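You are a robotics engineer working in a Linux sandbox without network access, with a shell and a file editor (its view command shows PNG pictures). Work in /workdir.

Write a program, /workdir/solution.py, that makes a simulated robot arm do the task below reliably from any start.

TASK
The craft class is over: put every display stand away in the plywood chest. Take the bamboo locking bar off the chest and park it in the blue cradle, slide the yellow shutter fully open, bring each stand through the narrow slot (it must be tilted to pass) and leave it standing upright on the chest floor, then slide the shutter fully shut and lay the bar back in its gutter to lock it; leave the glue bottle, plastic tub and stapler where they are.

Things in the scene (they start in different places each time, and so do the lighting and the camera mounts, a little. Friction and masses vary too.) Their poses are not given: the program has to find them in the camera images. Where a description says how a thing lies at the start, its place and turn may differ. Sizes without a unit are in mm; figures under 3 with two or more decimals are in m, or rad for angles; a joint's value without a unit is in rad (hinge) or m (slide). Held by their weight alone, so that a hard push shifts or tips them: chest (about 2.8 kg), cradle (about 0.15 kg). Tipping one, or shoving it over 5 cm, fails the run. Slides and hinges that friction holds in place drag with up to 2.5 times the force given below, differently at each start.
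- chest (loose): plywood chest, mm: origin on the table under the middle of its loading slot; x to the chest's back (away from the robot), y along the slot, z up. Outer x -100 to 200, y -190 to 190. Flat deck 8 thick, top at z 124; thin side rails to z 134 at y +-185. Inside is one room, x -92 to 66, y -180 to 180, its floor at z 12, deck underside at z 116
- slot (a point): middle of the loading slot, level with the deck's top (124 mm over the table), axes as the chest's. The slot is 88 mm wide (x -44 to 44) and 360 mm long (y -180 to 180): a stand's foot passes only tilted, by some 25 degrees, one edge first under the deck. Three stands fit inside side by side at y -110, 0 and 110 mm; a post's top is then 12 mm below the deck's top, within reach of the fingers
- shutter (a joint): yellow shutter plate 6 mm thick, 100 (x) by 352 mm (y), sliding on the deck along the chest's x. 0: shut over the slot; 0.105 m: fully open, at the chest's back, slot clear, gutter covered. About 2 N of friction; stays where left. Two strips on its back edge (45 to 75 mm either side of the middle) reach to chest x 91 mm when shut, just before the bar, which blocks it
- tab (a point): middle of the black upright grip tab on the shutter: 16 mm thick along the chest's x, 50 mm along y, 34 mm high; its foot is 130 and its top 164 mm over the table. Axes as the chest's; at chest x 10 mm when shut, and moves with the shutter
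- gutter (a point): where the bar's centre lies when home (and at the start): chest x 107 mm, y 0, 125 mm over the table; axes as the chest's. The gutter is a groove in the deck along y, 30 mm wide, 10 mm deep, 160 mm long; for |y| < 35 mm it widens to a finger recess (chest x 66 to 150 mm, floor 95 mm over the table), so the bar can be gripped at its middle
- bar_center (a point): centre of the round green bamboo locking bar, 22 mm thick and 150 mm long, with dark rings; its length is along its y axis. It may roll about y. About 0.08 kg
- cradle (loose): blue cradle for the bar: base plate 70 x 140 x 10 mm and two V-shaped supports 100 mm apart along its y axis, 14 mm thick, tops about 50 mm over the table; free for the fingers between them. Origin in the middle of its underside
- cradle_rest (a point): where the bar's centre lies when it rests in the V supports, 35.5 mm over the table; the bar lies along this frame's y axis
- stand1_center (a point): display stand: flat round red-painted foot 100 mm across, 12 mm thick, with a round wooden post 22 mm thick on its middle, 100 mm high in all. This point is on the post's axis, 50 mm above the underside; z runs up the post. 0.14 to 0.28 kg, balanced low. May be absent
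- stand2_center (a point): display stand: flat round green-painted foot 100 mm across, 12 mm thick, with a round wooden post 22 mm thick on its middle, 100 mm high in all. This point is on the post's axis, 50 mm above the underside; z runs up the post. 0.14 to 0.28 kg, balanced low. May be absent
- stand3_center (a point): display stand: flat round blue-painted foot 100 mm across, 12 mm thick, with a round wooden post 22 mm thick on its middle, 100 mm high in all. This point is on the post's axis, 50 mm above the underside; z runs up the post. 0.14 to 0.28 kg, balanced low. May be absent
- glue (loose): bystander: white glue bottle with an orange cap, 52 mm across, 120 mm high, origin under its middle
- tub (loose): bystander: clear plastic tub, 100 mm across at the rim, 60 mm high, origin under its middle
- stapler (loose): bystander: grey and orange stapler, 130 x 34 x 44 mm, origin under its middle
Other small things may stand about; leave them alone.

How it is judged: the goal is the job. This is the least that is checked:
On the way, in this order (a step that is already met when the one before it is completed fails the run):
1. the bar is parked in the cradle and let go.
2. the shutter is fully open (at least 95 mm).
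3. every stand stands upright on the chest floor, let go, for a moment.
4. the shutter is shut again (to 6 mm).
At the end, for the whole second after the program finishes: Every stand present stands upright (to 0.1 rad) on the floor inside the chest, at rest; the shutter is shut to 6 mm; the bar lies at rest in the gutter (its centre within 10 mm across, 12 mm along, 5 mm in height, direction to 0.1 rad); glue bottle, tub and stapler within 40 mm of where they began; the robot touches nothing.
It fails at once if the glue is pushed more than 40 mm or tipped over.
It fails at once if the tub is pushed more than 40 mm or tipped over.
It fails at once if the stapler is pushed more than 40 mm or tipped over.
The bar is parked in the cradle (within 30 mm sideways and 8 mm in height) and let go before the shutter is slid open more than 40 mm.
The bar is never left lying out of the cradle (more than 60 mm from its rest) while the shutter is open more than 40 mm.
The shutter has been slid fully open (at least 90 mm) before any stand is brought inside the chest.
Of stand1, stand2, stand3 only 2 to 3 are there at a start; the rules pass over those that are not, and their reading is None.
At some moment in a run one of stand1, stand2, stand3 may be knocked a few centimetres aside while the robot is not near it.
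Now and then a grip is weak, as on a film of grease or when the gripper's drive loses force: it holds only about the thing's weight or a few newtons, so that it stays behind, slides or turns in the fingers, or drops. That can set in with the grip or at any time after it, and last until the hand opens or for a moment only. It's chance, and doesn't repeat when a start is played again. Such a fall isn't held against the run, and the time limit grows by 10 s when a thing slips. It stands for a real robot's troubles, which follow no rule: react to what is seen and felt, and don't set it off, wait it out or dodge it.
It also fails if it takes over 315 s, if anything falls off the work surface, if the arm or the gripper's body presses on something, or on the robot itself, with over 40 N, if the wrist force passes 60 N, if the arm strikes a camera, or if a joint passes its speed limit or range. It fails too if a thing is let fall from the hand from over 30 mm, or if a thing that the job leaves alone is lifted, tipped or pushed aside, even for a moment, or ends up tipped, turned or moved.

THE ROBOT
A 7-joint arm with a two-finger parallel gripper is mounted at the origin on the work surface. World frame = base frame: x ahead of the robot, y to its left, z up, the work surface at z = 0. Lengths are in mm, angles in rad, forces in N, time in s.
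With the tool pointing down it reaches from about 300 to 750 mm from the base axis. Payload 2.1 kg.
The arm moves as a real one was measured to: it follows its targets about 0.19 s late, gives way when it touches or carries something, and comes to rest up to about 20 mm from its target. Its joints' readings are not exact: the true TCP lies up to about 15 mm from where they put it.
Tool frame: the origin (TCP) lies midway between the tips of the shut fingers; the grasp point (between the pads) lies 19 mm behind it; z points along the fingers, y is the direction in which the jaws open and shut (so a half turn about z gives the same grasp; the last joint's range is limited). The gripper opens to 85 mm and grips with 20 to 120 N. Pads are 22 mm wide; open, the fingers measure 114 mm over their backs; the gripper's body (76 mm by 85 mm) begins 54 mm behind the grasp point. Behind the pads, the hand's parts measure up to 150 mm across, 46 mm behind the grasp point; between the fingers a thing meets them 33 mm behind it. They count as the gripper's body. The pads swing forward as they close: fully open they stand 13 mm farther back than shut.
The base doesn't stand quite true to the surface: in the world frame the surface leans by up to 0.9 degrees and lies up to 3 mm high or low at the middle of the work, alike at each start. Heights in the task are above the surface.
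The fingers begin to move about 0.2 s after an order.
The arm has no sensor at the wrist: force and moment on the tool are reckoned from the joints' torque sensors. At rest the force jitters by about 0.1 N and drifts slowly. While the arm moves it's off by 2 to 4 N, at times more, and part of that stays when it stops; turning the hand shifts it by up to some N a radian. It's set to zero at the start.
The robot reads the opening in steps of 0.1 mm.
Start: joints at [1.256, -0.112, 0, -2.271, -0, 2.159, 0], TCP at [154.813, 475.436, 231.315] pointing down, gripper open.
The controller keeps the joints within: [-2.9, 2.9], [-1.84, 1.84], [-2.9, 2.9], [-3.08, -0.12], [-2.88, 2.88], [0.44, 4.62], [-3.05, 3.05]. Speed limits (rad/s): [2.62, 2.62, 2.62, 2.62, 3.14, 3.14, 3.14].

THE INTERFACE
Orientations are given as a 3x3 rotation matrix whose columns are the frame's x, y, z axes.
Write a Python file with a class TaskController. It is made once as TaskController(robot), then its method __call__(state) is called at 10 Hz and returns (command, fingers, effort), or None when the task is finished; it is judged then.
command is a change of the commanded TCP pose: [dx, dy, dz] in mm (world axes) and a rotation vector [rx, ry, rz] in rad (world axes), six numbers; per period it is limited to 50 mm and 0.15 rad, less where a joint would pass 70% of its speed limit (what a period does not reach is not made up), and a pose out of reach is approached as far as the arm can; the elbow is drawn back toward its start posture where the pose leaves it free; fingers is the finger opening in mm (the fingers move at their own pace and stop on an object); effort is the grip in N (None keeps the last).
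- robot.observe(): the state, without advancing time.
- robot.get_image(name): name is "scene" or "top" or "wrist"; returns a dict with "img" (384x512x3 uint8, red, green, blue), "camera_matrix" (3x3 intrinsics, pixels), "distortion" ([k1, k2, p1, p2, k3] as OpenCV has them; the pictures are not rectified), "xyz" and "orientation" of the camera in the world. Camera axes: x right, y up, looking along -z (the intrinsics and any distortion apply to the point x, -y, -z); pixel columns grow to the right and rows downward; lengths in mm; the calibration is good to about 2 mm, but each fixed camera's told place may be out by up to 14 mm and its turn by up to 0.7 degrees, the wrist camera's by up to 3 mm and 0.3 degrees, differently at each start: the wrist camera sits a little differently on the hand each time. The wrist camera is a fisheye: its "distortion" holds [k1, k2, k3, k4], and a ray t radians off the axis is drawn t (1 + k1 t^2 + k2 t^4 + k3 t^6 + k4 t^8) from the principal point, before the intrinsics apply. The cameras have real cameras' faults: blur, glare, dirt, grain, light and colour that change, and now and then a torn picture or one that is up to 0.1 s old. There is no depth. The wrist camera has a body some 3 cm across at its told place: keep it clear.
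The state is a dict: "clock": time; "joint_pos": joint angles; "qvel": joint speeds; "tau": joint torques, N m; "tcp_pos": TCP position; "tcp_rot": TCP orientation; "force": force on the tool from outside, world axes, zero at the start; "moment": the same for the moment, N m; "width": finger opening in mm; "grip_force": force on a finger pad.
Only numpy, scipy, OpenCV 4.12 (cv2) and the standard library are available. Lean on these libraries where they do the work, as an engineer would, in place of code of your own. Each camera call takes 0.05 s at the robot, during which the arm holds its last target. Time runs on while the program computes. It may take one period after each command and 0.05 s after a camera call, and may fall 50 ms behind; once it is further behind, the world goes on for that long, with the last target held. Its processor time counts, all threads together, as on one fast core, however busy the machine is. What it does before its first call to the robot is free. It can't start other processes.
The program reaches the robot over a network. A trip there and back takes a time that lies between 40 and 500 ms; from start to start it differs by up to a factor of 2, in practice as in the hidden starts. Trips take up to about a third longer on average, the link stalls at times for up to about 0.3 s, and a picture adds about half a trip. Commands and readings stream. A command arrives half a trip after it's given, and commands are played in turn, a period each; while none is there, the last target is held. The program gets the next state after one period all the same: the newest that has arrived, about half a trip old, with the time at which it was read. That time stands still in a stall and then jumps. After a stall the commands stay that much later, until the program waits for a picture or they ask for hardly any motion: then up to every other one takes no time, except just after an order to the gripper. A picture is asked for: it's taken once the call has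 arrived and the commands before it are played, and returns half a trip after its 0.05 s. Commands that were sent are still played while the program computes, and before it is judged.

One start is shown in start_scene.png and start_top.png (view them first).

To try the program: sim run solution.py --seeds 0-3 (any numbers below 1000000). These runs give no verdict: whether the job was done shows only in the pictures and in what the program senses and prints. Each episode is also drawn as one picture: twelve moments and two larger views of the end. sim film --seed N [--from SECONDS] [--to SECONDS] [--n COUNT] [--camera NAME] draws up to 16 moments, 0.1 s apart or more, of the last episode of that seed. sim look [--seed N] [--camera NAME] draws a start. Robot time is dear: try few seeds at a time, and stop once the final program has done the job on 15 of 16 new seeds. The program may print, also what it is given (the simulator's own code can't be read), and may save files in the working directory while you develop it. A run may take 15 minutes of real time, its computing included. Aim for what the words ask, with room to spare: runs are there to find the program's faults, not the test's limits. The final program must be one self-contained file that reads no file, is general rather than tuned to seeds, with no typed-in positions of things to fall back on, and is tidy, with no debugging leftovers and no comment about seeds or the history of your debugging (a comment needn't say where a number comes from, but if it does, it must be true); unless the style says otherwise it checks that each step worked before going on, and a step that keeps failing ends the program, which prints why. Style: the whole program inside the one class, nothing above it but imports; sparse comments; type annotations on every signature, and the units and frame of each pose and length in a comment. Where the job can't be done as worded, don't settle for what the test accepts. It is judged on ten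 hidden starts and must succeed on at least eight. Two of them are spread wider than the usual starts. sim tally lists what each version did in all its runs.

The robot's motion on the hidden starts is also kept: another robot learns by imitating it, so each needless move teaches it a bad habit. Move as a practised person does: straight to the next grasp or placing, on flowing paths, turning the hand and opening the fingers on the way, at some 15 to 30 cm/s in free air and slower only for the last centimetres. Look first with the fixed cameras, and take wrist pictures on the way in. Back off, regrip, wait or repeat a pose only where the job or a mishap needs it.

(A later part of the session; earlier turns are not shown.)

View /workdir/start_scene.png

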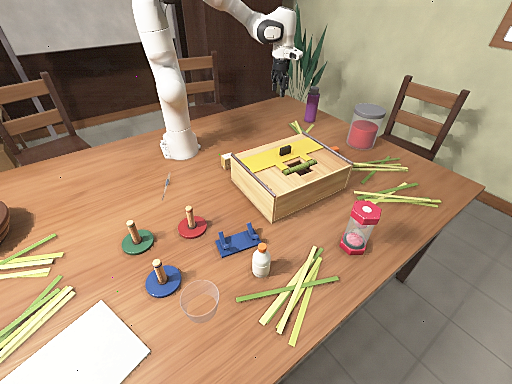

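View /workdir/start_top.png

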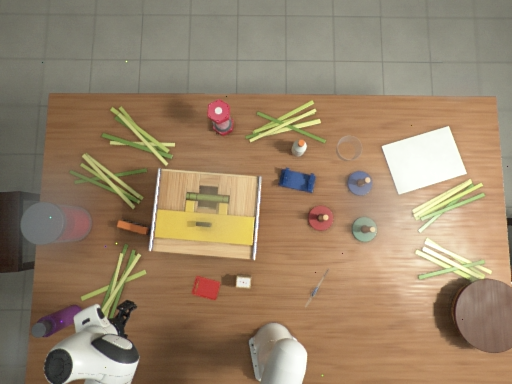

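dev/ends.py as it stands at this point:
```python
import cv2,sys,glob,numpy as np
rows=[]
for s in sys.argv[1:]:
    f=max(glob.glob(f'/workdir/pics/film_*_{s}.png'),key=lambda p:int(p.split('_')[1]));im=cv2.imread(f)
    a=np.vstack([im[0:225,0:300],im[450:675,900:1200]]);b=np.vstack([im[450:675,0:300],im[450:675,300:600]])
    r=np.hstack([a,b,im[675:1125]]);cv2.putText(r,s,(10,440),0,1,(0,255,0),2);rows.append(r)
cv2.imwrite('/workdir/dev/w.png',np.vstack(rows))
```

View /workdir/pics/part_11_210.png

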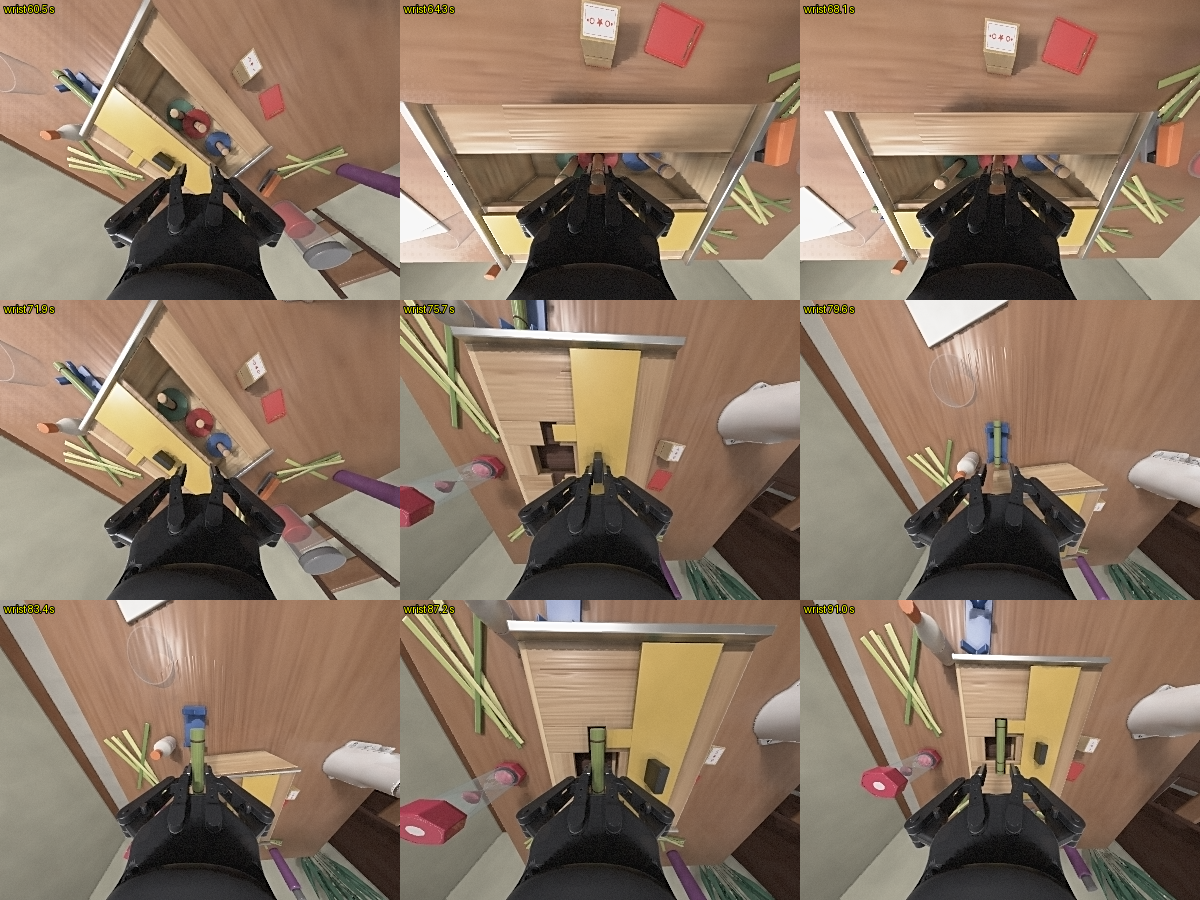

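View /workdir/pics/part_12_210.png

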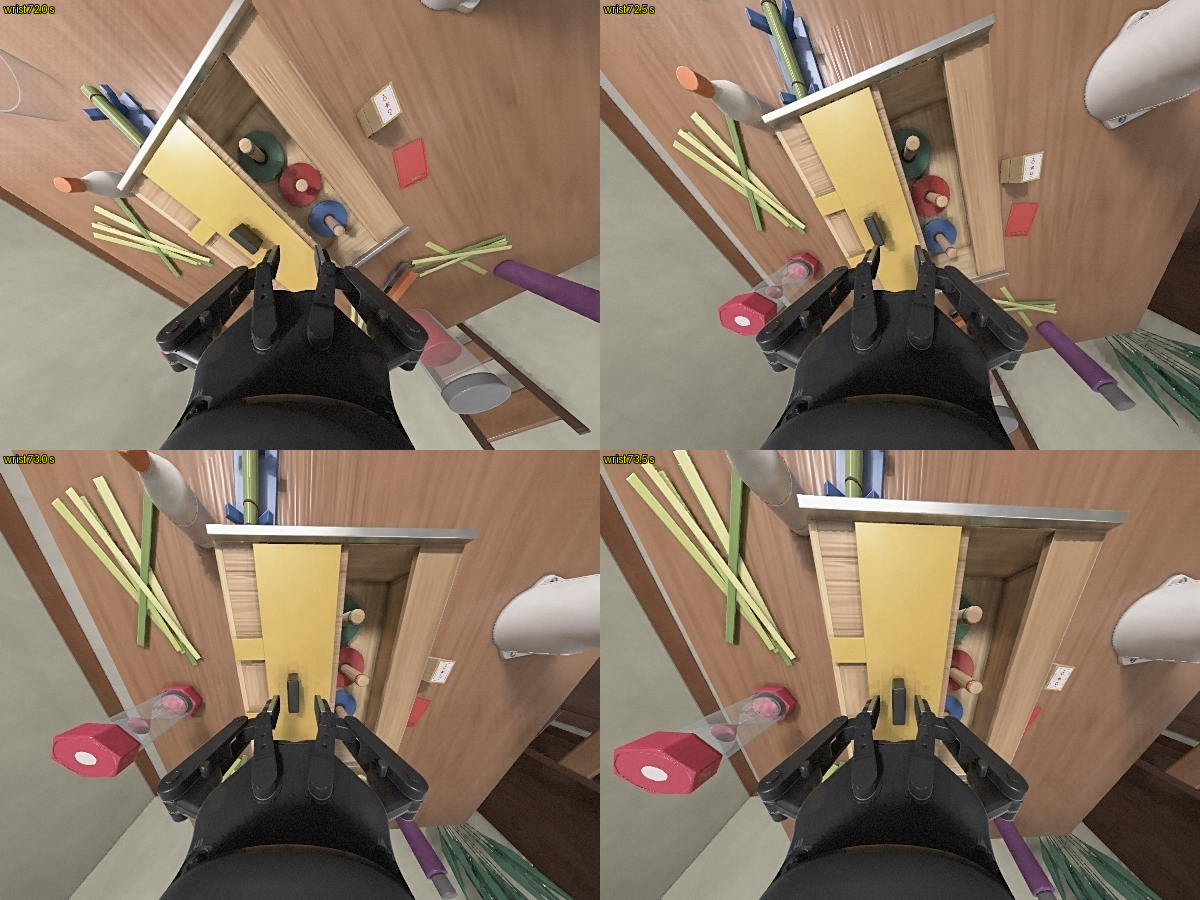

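```bash
cd /workdir; cat > dev/ends.py <<'E'
import cv2,sys,glob,subprocess,numpy as np
rows=[]
for arg in sys.argv[1:]:
    s,T=arg.split('@');T=float(T)
    f=max(glob.glob(f'/workdir/pics/film_*_{s}.png'),key=lambda p:int(p.split('_')[1]));im=cv2.imread(f)
    o=subprocess.run(f'sim film --seed {s} --from {T-21.5:.1f} --to {T-18.5:.1f} --n 4 --camera wrist',shell=True,capture_output=True,text=True,cwd='/workdir').stdout.split()[-1]
    w=cv2.imread(o);q=[w[y:y+450,x:x+600][40:340,120:500] for y in (0,450) for x in (0,600)]
    w=cv2.resize(np.vstack([np.hstack(q[:2]),np.hstack(q[2:])]),(570,450),interpolation=cv2.INTER_AREA)
    a=np.vstack([im[0:225,0:300],im[450:675,900:1200]])
    r=np.hstack([a,w,im[675:1125,100:500],im[675:1125,600:]]);cv2.putText(r,s,(10,440),0,1,(0,255,0),2);rows.append(r)
cv2.imwrite('/workdir/dev/w.png',np.vstack(rows))
E
python3 dev/ends.py 300@83.9 301@72.1 302@80.1 303@72.4; cp dev/w.png dev/e1.png; sim run solution.py --seeds 304-307
```

View /workdir/dev/e1.png

```text
seed 304: ran (87.21 s, 4.92 s of it while the program computed)
  peaks (forces smoothed over 0.04 s; joint_speed as a share of its limit): {'wrist_N': 9.35, 'joint_speed': 0.4}
  printed:
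    54.4 s: the grip went weak, gripping anew
seed 305: ran (81.48 s, 4.46 s of it while the program computed)
  peaks (forces smoothed over 0.04 s; joint_speed as a share of its limit): {'wrist_N': 8.34, 'joint_speed': 0.42}
seed 306: ran (85.68 s, 4.47 s of it while the program computed)
  peaks (forces smoothed over 0.04 s; joint_speed as a share of its limit): {'wrist_N': 8.01, 'joint_speed': 0.42}
seed 307: ran (70.65 s, 4.31 s of it while the program computed)
  peaks (forces smoothed over 0.04 s; joint_speed as a share of its limit): {'wrist_N': 9.96, 'joint_speed': 0.41}
seed 304 drawn, picture: /workdir/pics/film_89_304.png
seed 305 drawn, picture: /workdir/pics/film_89_305.png
seed 306 drawn, picture: /workdir/pics/film_89_306.png
seed 307 drawn, picture: /workdir/pics/film_89_307.png
4 run
```

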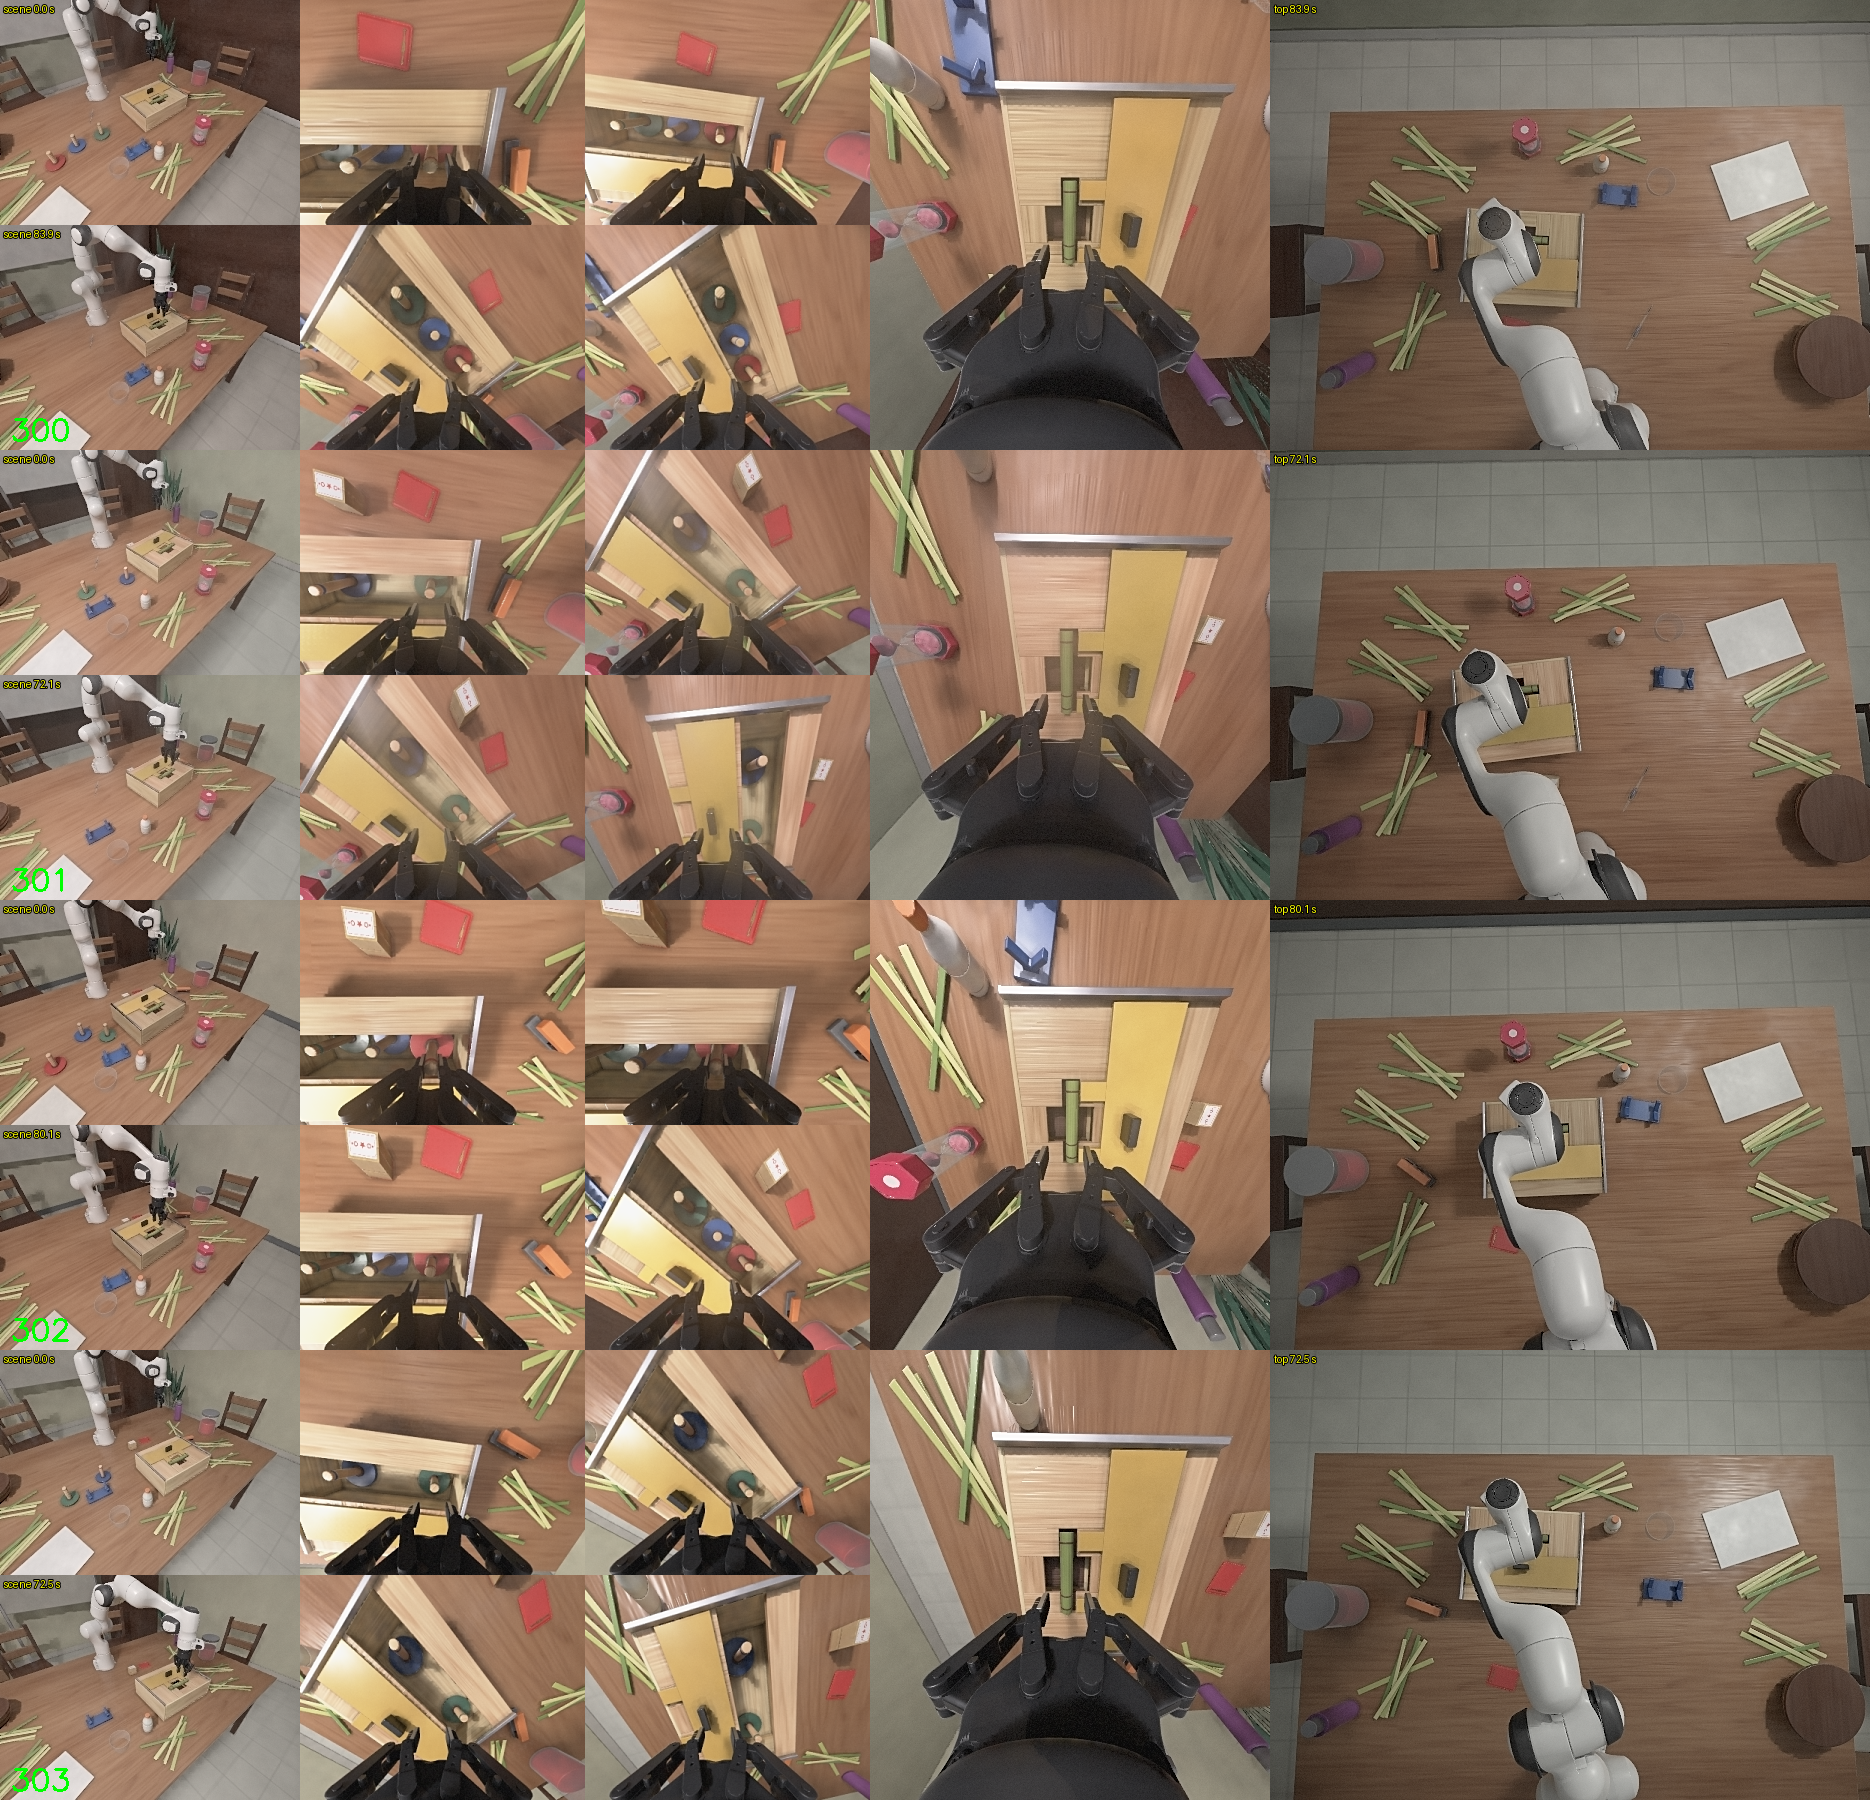

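```bash
cd /workdir; python3 dev/ends.py 304@87.2 305@81.5 306@85.7 307@70.6; cp dev/w.png dev/e2.png; sim run solution.py --seeds 308-311
```

View /workdir/dev/e2.png

```text
seed 308: ran (71.79 s, 3.41 s of it while the program computed)
  peaks (forces smoothed over 0.04 s; joint_speed as a share of its limit): {'wrist_N': 8.28, 'joint_speed': 0.4}
seed 309: ran (68.03 s, 3.37 s of it while the program computed)
  peaks (forces smoothed over 0.04 s; joint_speed as a share of its limit): {'wrist_N': 7.28, 'joint_speed': 0.41}
seed 310: ran (85.83 s, 3.92 s of it while the program computed)
  peaks (forces smoothed over 0.04 s; joint_speed as a share of its limit): {'wrist_N': 8.85, 'joint_speed': 0.43}
  printed:
    6.9 s: the grip went weak, gripping anew
seed 311: ran (70.64 s, 3.94 s of it while the program computed)
  peaks (forces smoothed over 0.04 s; joint_speed as a share of its limit): {'wrist_N': 7.82, 'joint_speed': 0.42}
seed 308 drawn, picture: /workdir/pics/film_93_308.png
seed 309 drawn, picture: /workdir/pics/film_93_309.png
seed 310 drawn, picture: /workdir/pics/film_93_310.png
seed 311 drawn, picture: /workdir/pics/film_93_311.png
4 run
```

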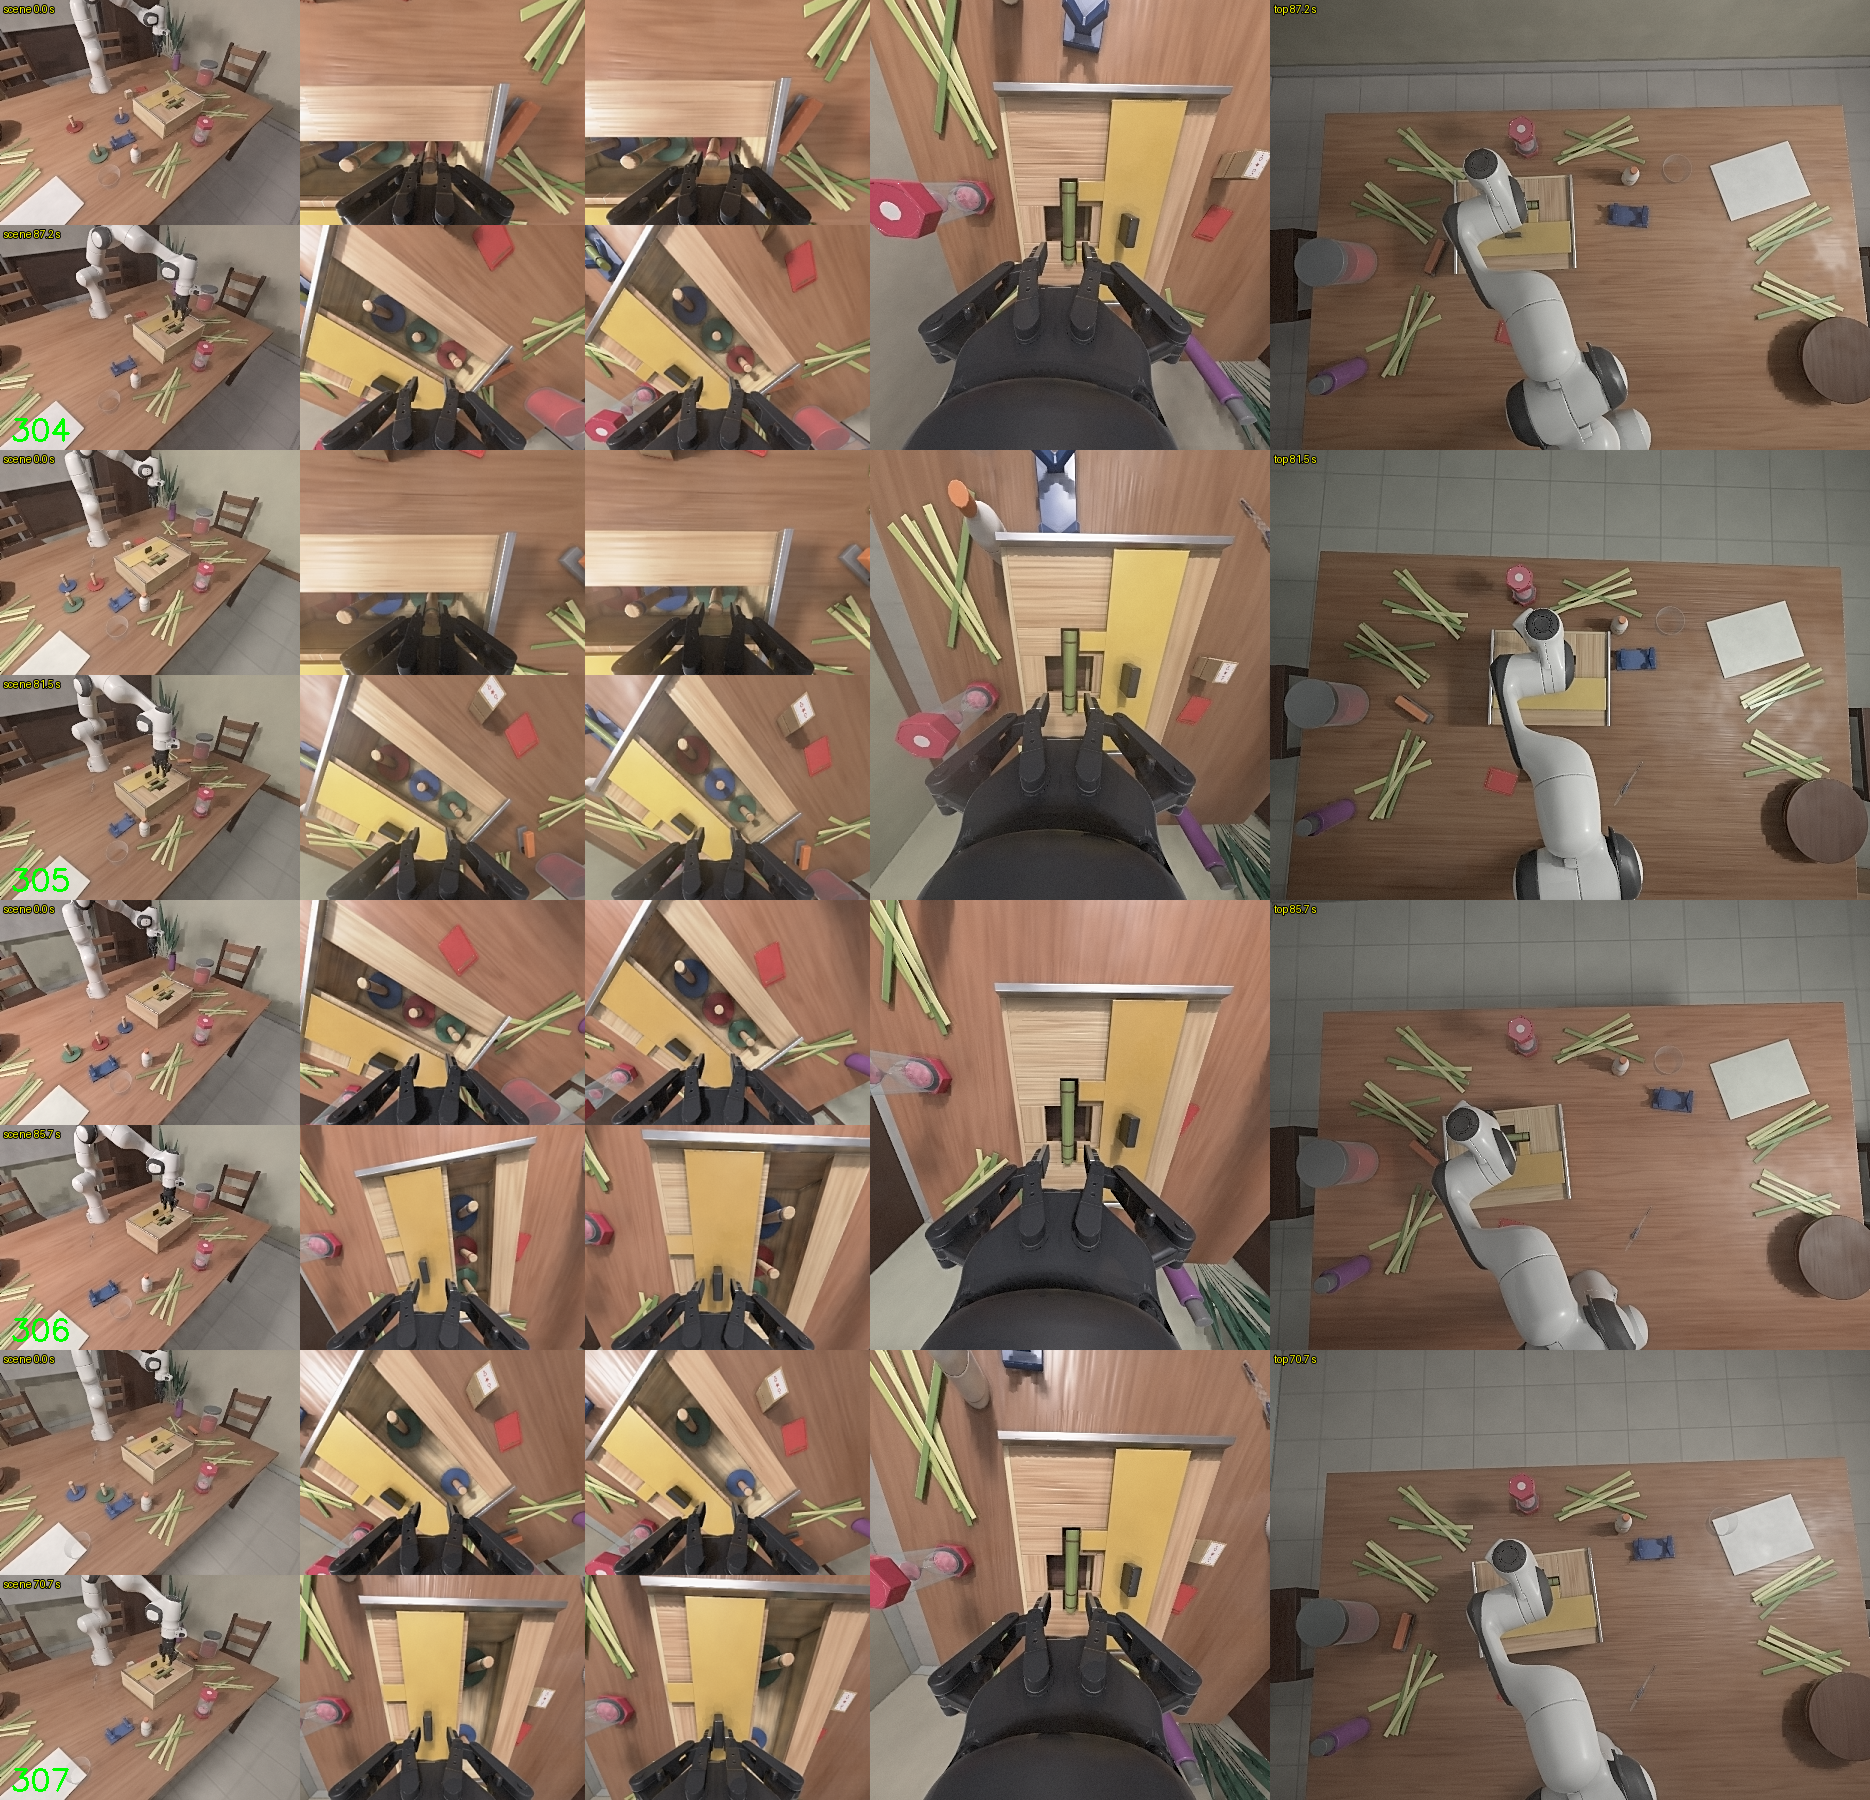

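```bash
cd /workdir; python3 dev/ends.py 308@71.8 309@68 310@85.8 311@70.6; cp dev/w.png dev/e3.png; sim run solution.py --seeds 312-315
```

View /workdir/dev/e3.png

```text
seed 312: ran (81.89 s, 3.86 s of it while the program computed)
  peaks (forces smoothed over 0.04 s; joint_speed as a share of its limit): {'wrist_N': 7.79, 'joint_speed': 0.42}
seed 313: ran (83.62 s, 3.89 s of it while the program computed)
  peaks (forces smoothed over 0.04 s; joint_speed as a share of its limit): {'wrist_N': 8.14, 'joint_speed': 0.42}
seed 314: ran (85.57 s, 3.77 s of it while the program computed)
  peaks (forces smoothed over 0.04 s; joint_speed as a share of its limit): {'wrist_N': 7.68, 'joint_speed': 0.4}
seed 315: ran (94.0 s, 4.17 s of it while the program computed)
  peaks (forces smoothed over 0.04 s; joint_speed as a share of its limit): {'wrist_N': 9.96, 'joint_speed': 0.42}
  printed:
    10.8 s, trying to park the bar in the cradle: the grip went weak
    32.6 s: the grip went weak, gripping anew
seed 312 drawn, picture: /workdir/pics/film_97_312.png
seed 313 drawn, picture: /workdir/pics/film_97_313.png
seed 314 drawn, picture: /workdir/pics/film_97_314.png
seed 315 drawn, picture: /workdir/pics/film_97_315.png
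4 run
```

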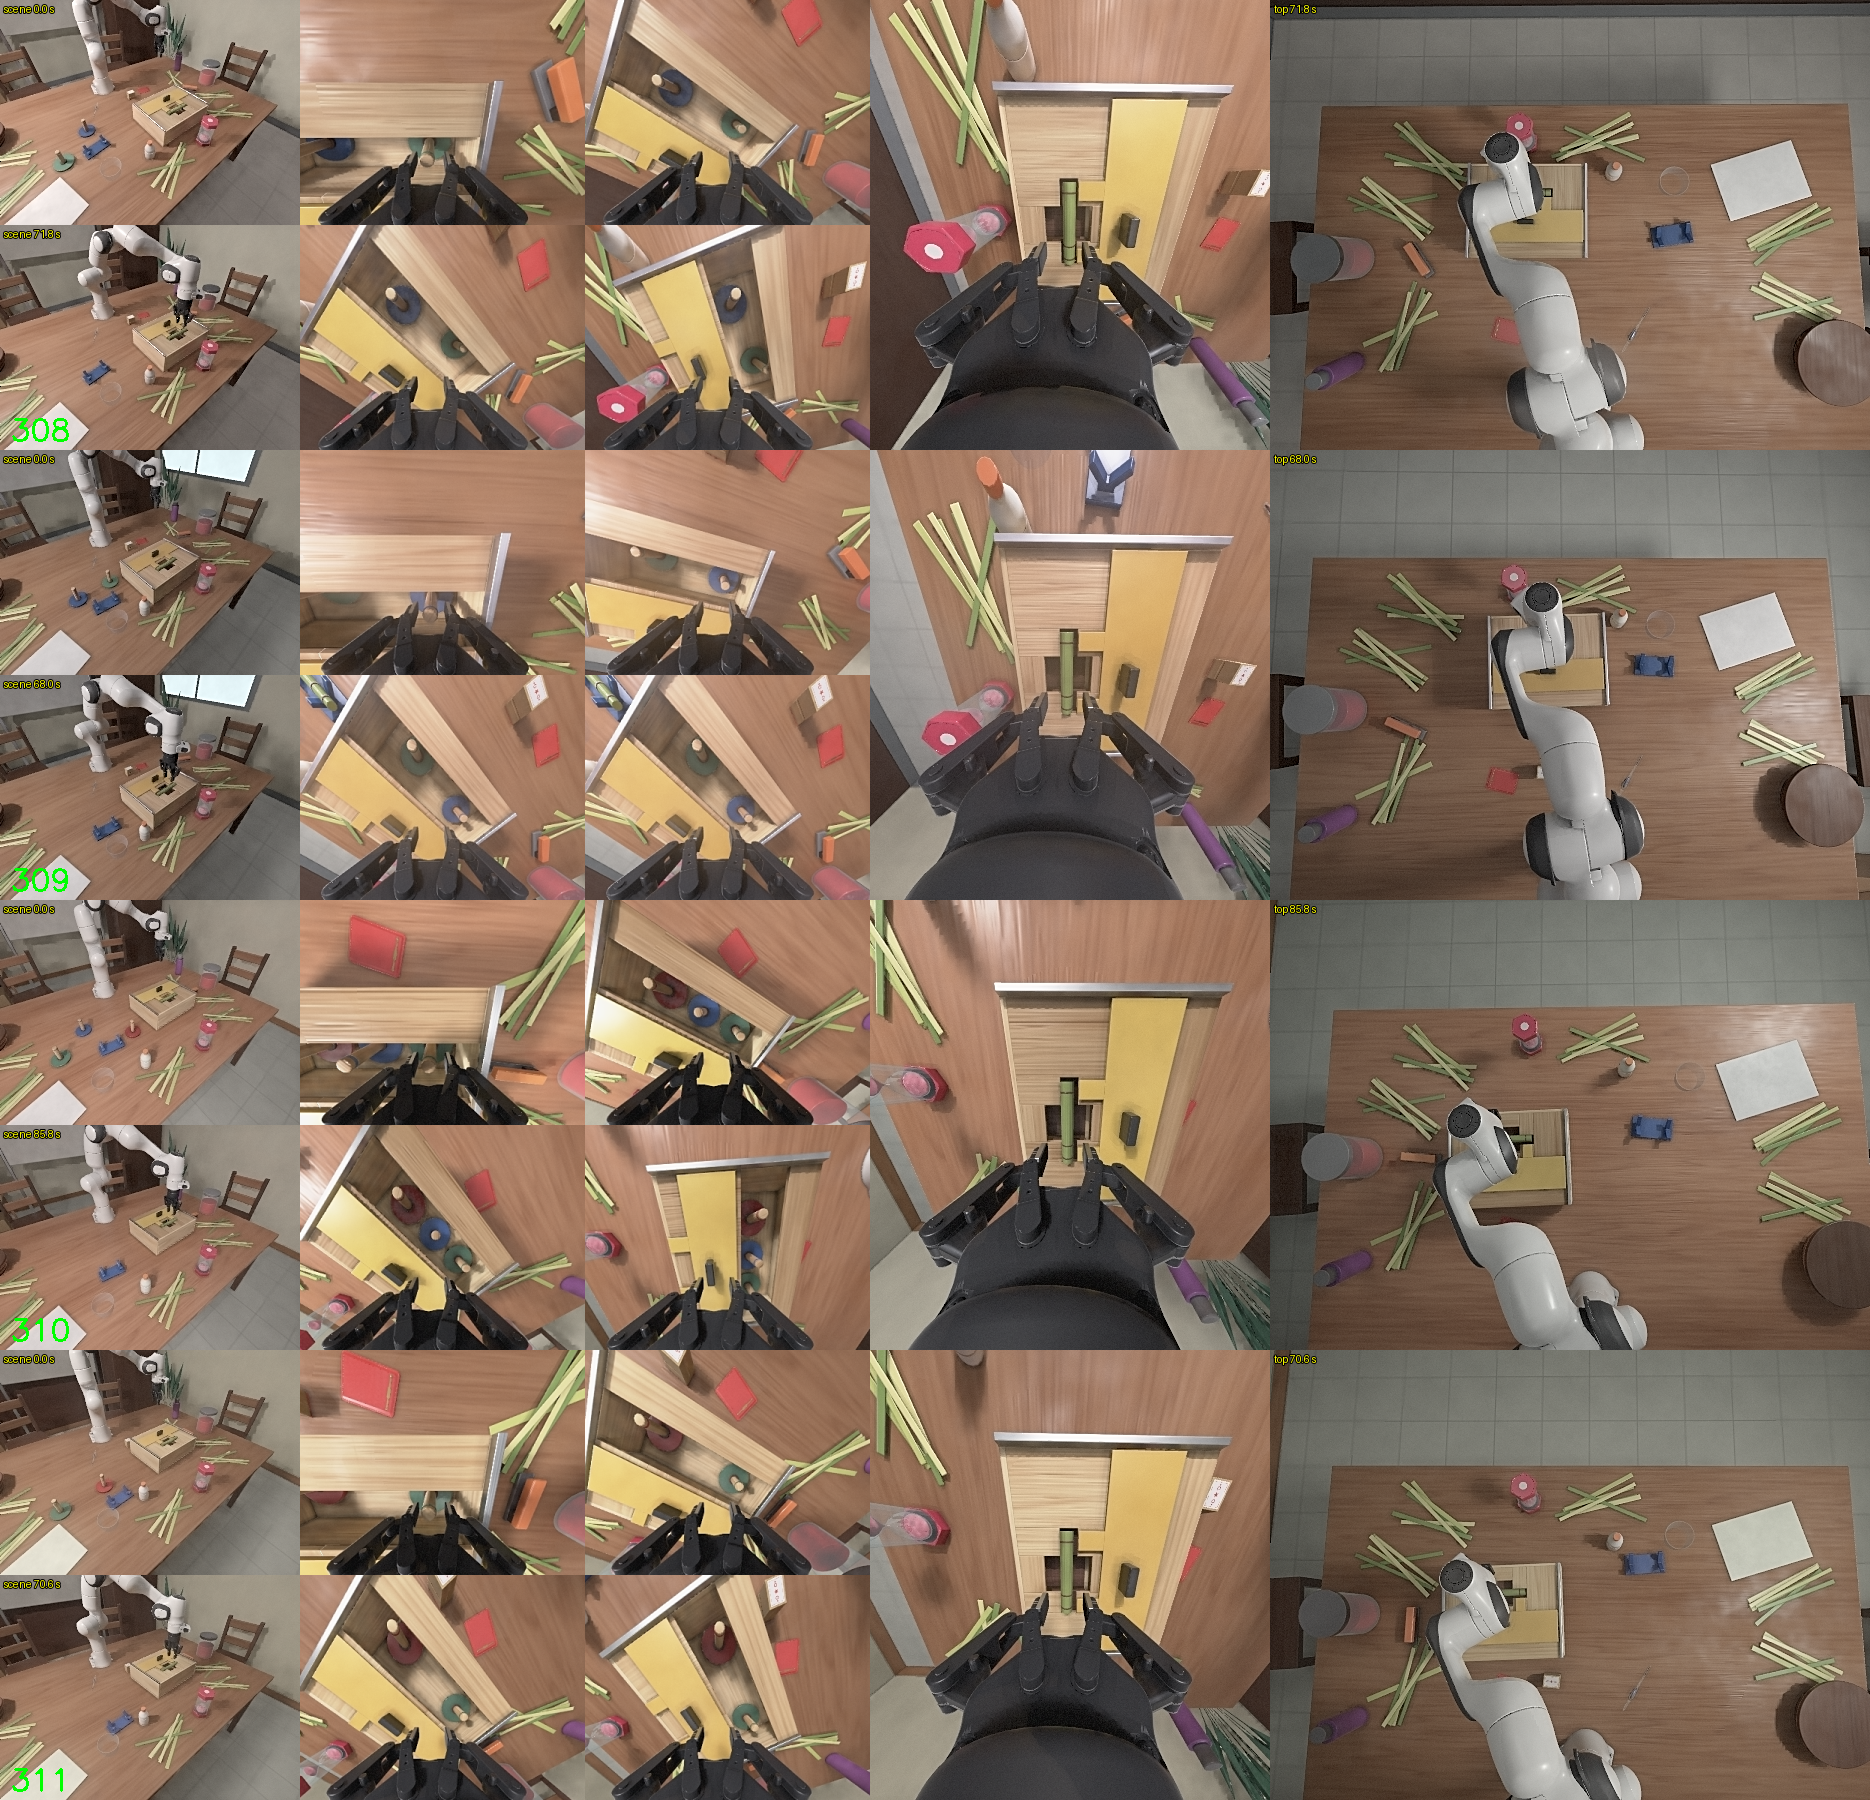

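```bash
cd /workdir; python3 dev/ends.py 312@81.9 313@83.6 314@85.6 315@94; sim film --seed 315 --from 6 --to 18 --n 16 --camera scene | cut -d' ' -f2 | xargs -I{} cp {} dev/e4.png; sim tally | tail -30; md5sum solution.py; wc -l solution.py; head -14 solution.py; grep -n "open(" solution.py
```

View /workdir/dev/w.png

View /workdir/dev/e4.png

```text
versions 1-5: 34 runs
version 6, dev/logged.py: 4 runs, on seeds 0-3; peak wrist force 10 N, highest fall 1 mm, largest shift of a thing to be left alone 0 mm
version 7, dev/logged.py: 4 runs, on seeds 0-3; peak wrist force 23 N, highest fall 112 mm, largest shift of a thing to be left alone 0 mm
version 8, dev/logged.py: 4 runs, on seeds 2-5; peak wrist force 14 N, highest fall 2 mm, largest shift of a thing to be left alone 0 mm
version 9, dev/logged.py: 8 runs, on seeds 100-107; peak wrist force 11 N, highest fall 1 mm, largest shift of a thing to be left alone 0 mm
version 10, dev/logged.py: 4 runs, on seeds 102,108-110; peak wrist force 10 N, highest fall 2 mm, largest shift of a thing to be left alone 0 mm
version 11, dev/logged.py: 4 runs, on seeds 0-3; peak wrist force 21 N, highest fall 88 mm, largest shift of a thing to be left alone 0 mm
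version 12, dev/logged.py: 2 runs, on seeds 1,3; peak wrist force 14 N, highest fall 112 mm, largest shift of a thing to be left alone 0 mm
version 13, solution.py: 12 runs, on seeds 200-211; peak wrist force 40 N, highest fall 10 mm, largest shift of a thing to be left alone 0 mm
version 14, dev/logged.py: 3 runs, on seeds 108,201,206; peak wrist force 23 N, highest fall 1 mm, largest shift of a thing to be left alone 0 mm
version 15, dev/logged.py: 1 runs, on seeds 202; peak wrist force 18 N, highest fall 0 mm, largest shift of a thing to be left alone 0 mm
version 16, solution.py: 1 runs, on seeds 210; peak wrist force 11 N, highest fall 0 mm, largest shift of a thing to be left alone 0 mm
version 17, solution.py as it stands: 16 runs, on seeds 300-315; peak wrist force 11 N, highest fall 1 mm, largest shift of a thing to be left alone 0 mm
8dc11453be88fb99422d4289d357acbe  solution.py
1062 solution.py
from collections import deque
from itertools import product
from types import SimpleNamespace
from typing import Any, Callable, Generator, Optional, Sequence

import cv2
import numpy as np
from scipy.ndimage import map_coordinates, maximum_filter
from scipy.optimize import least_squares
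from scipy.spatial.transform import Rotation


class TaskController:
    """Unlocks the chest, stows the stands through its slot and locks it again.
```

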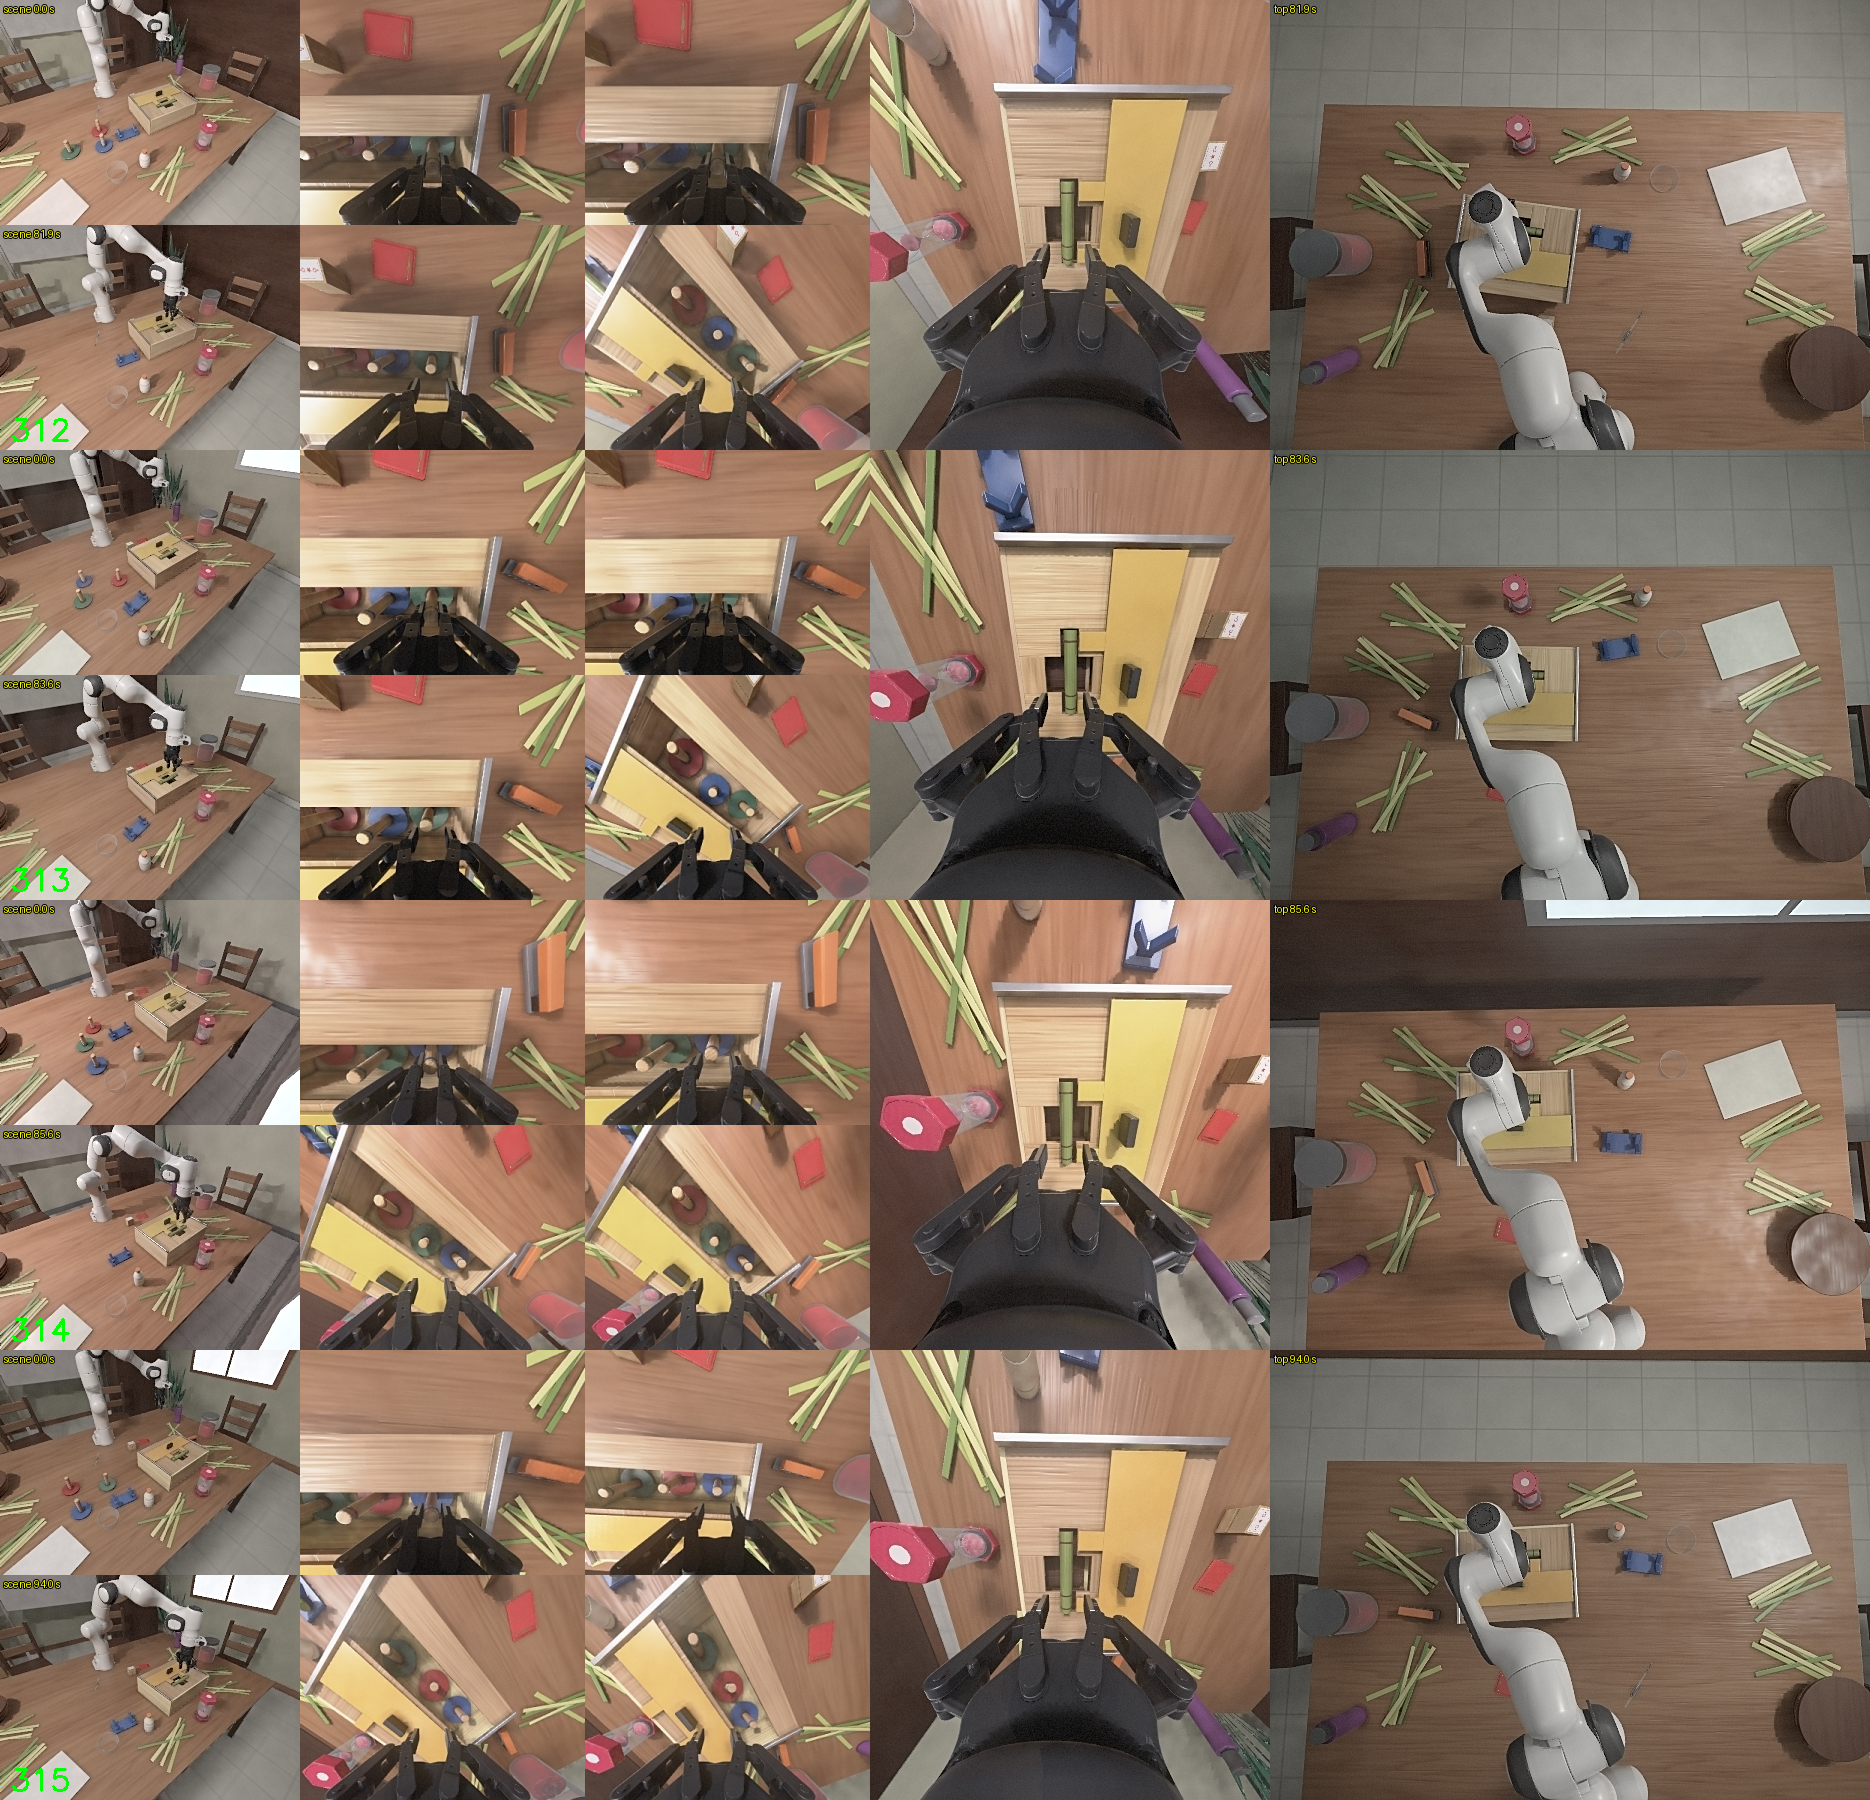

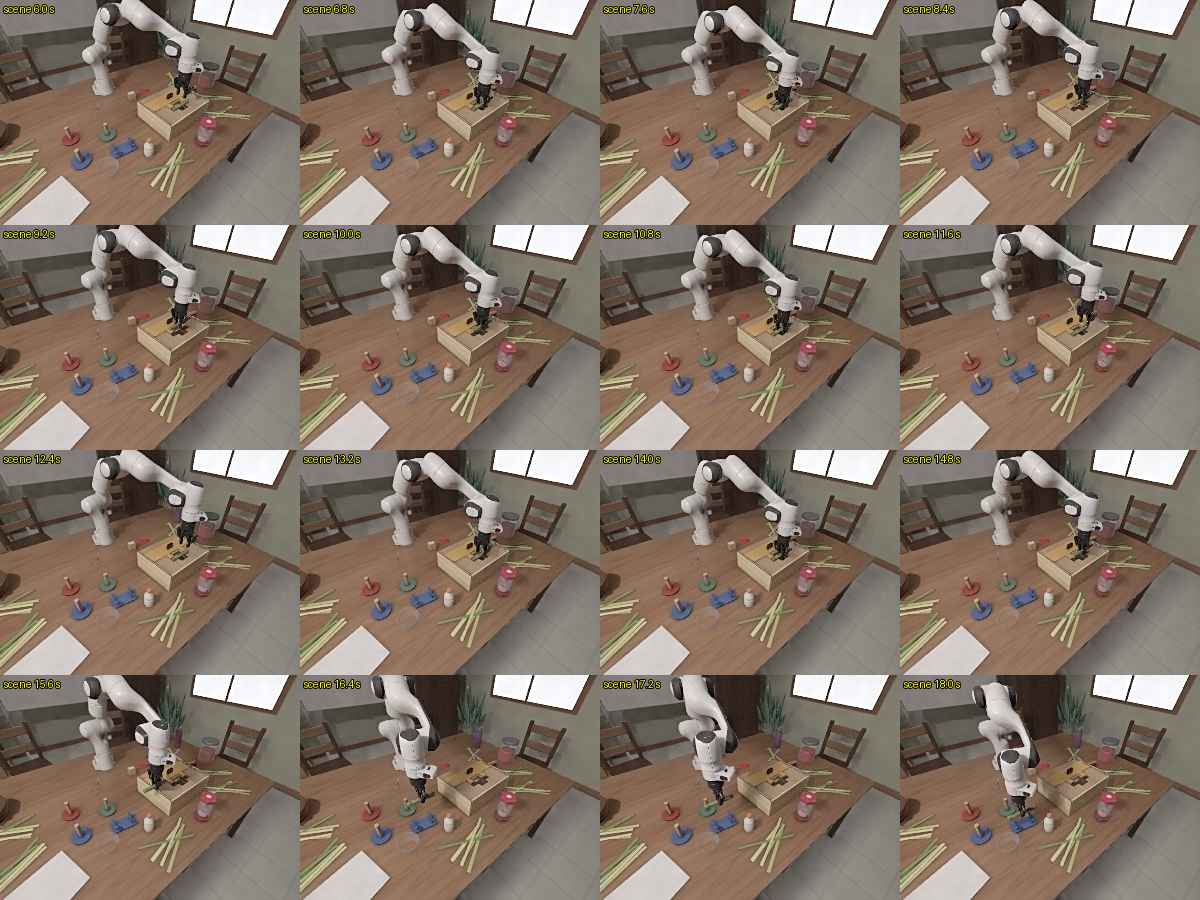

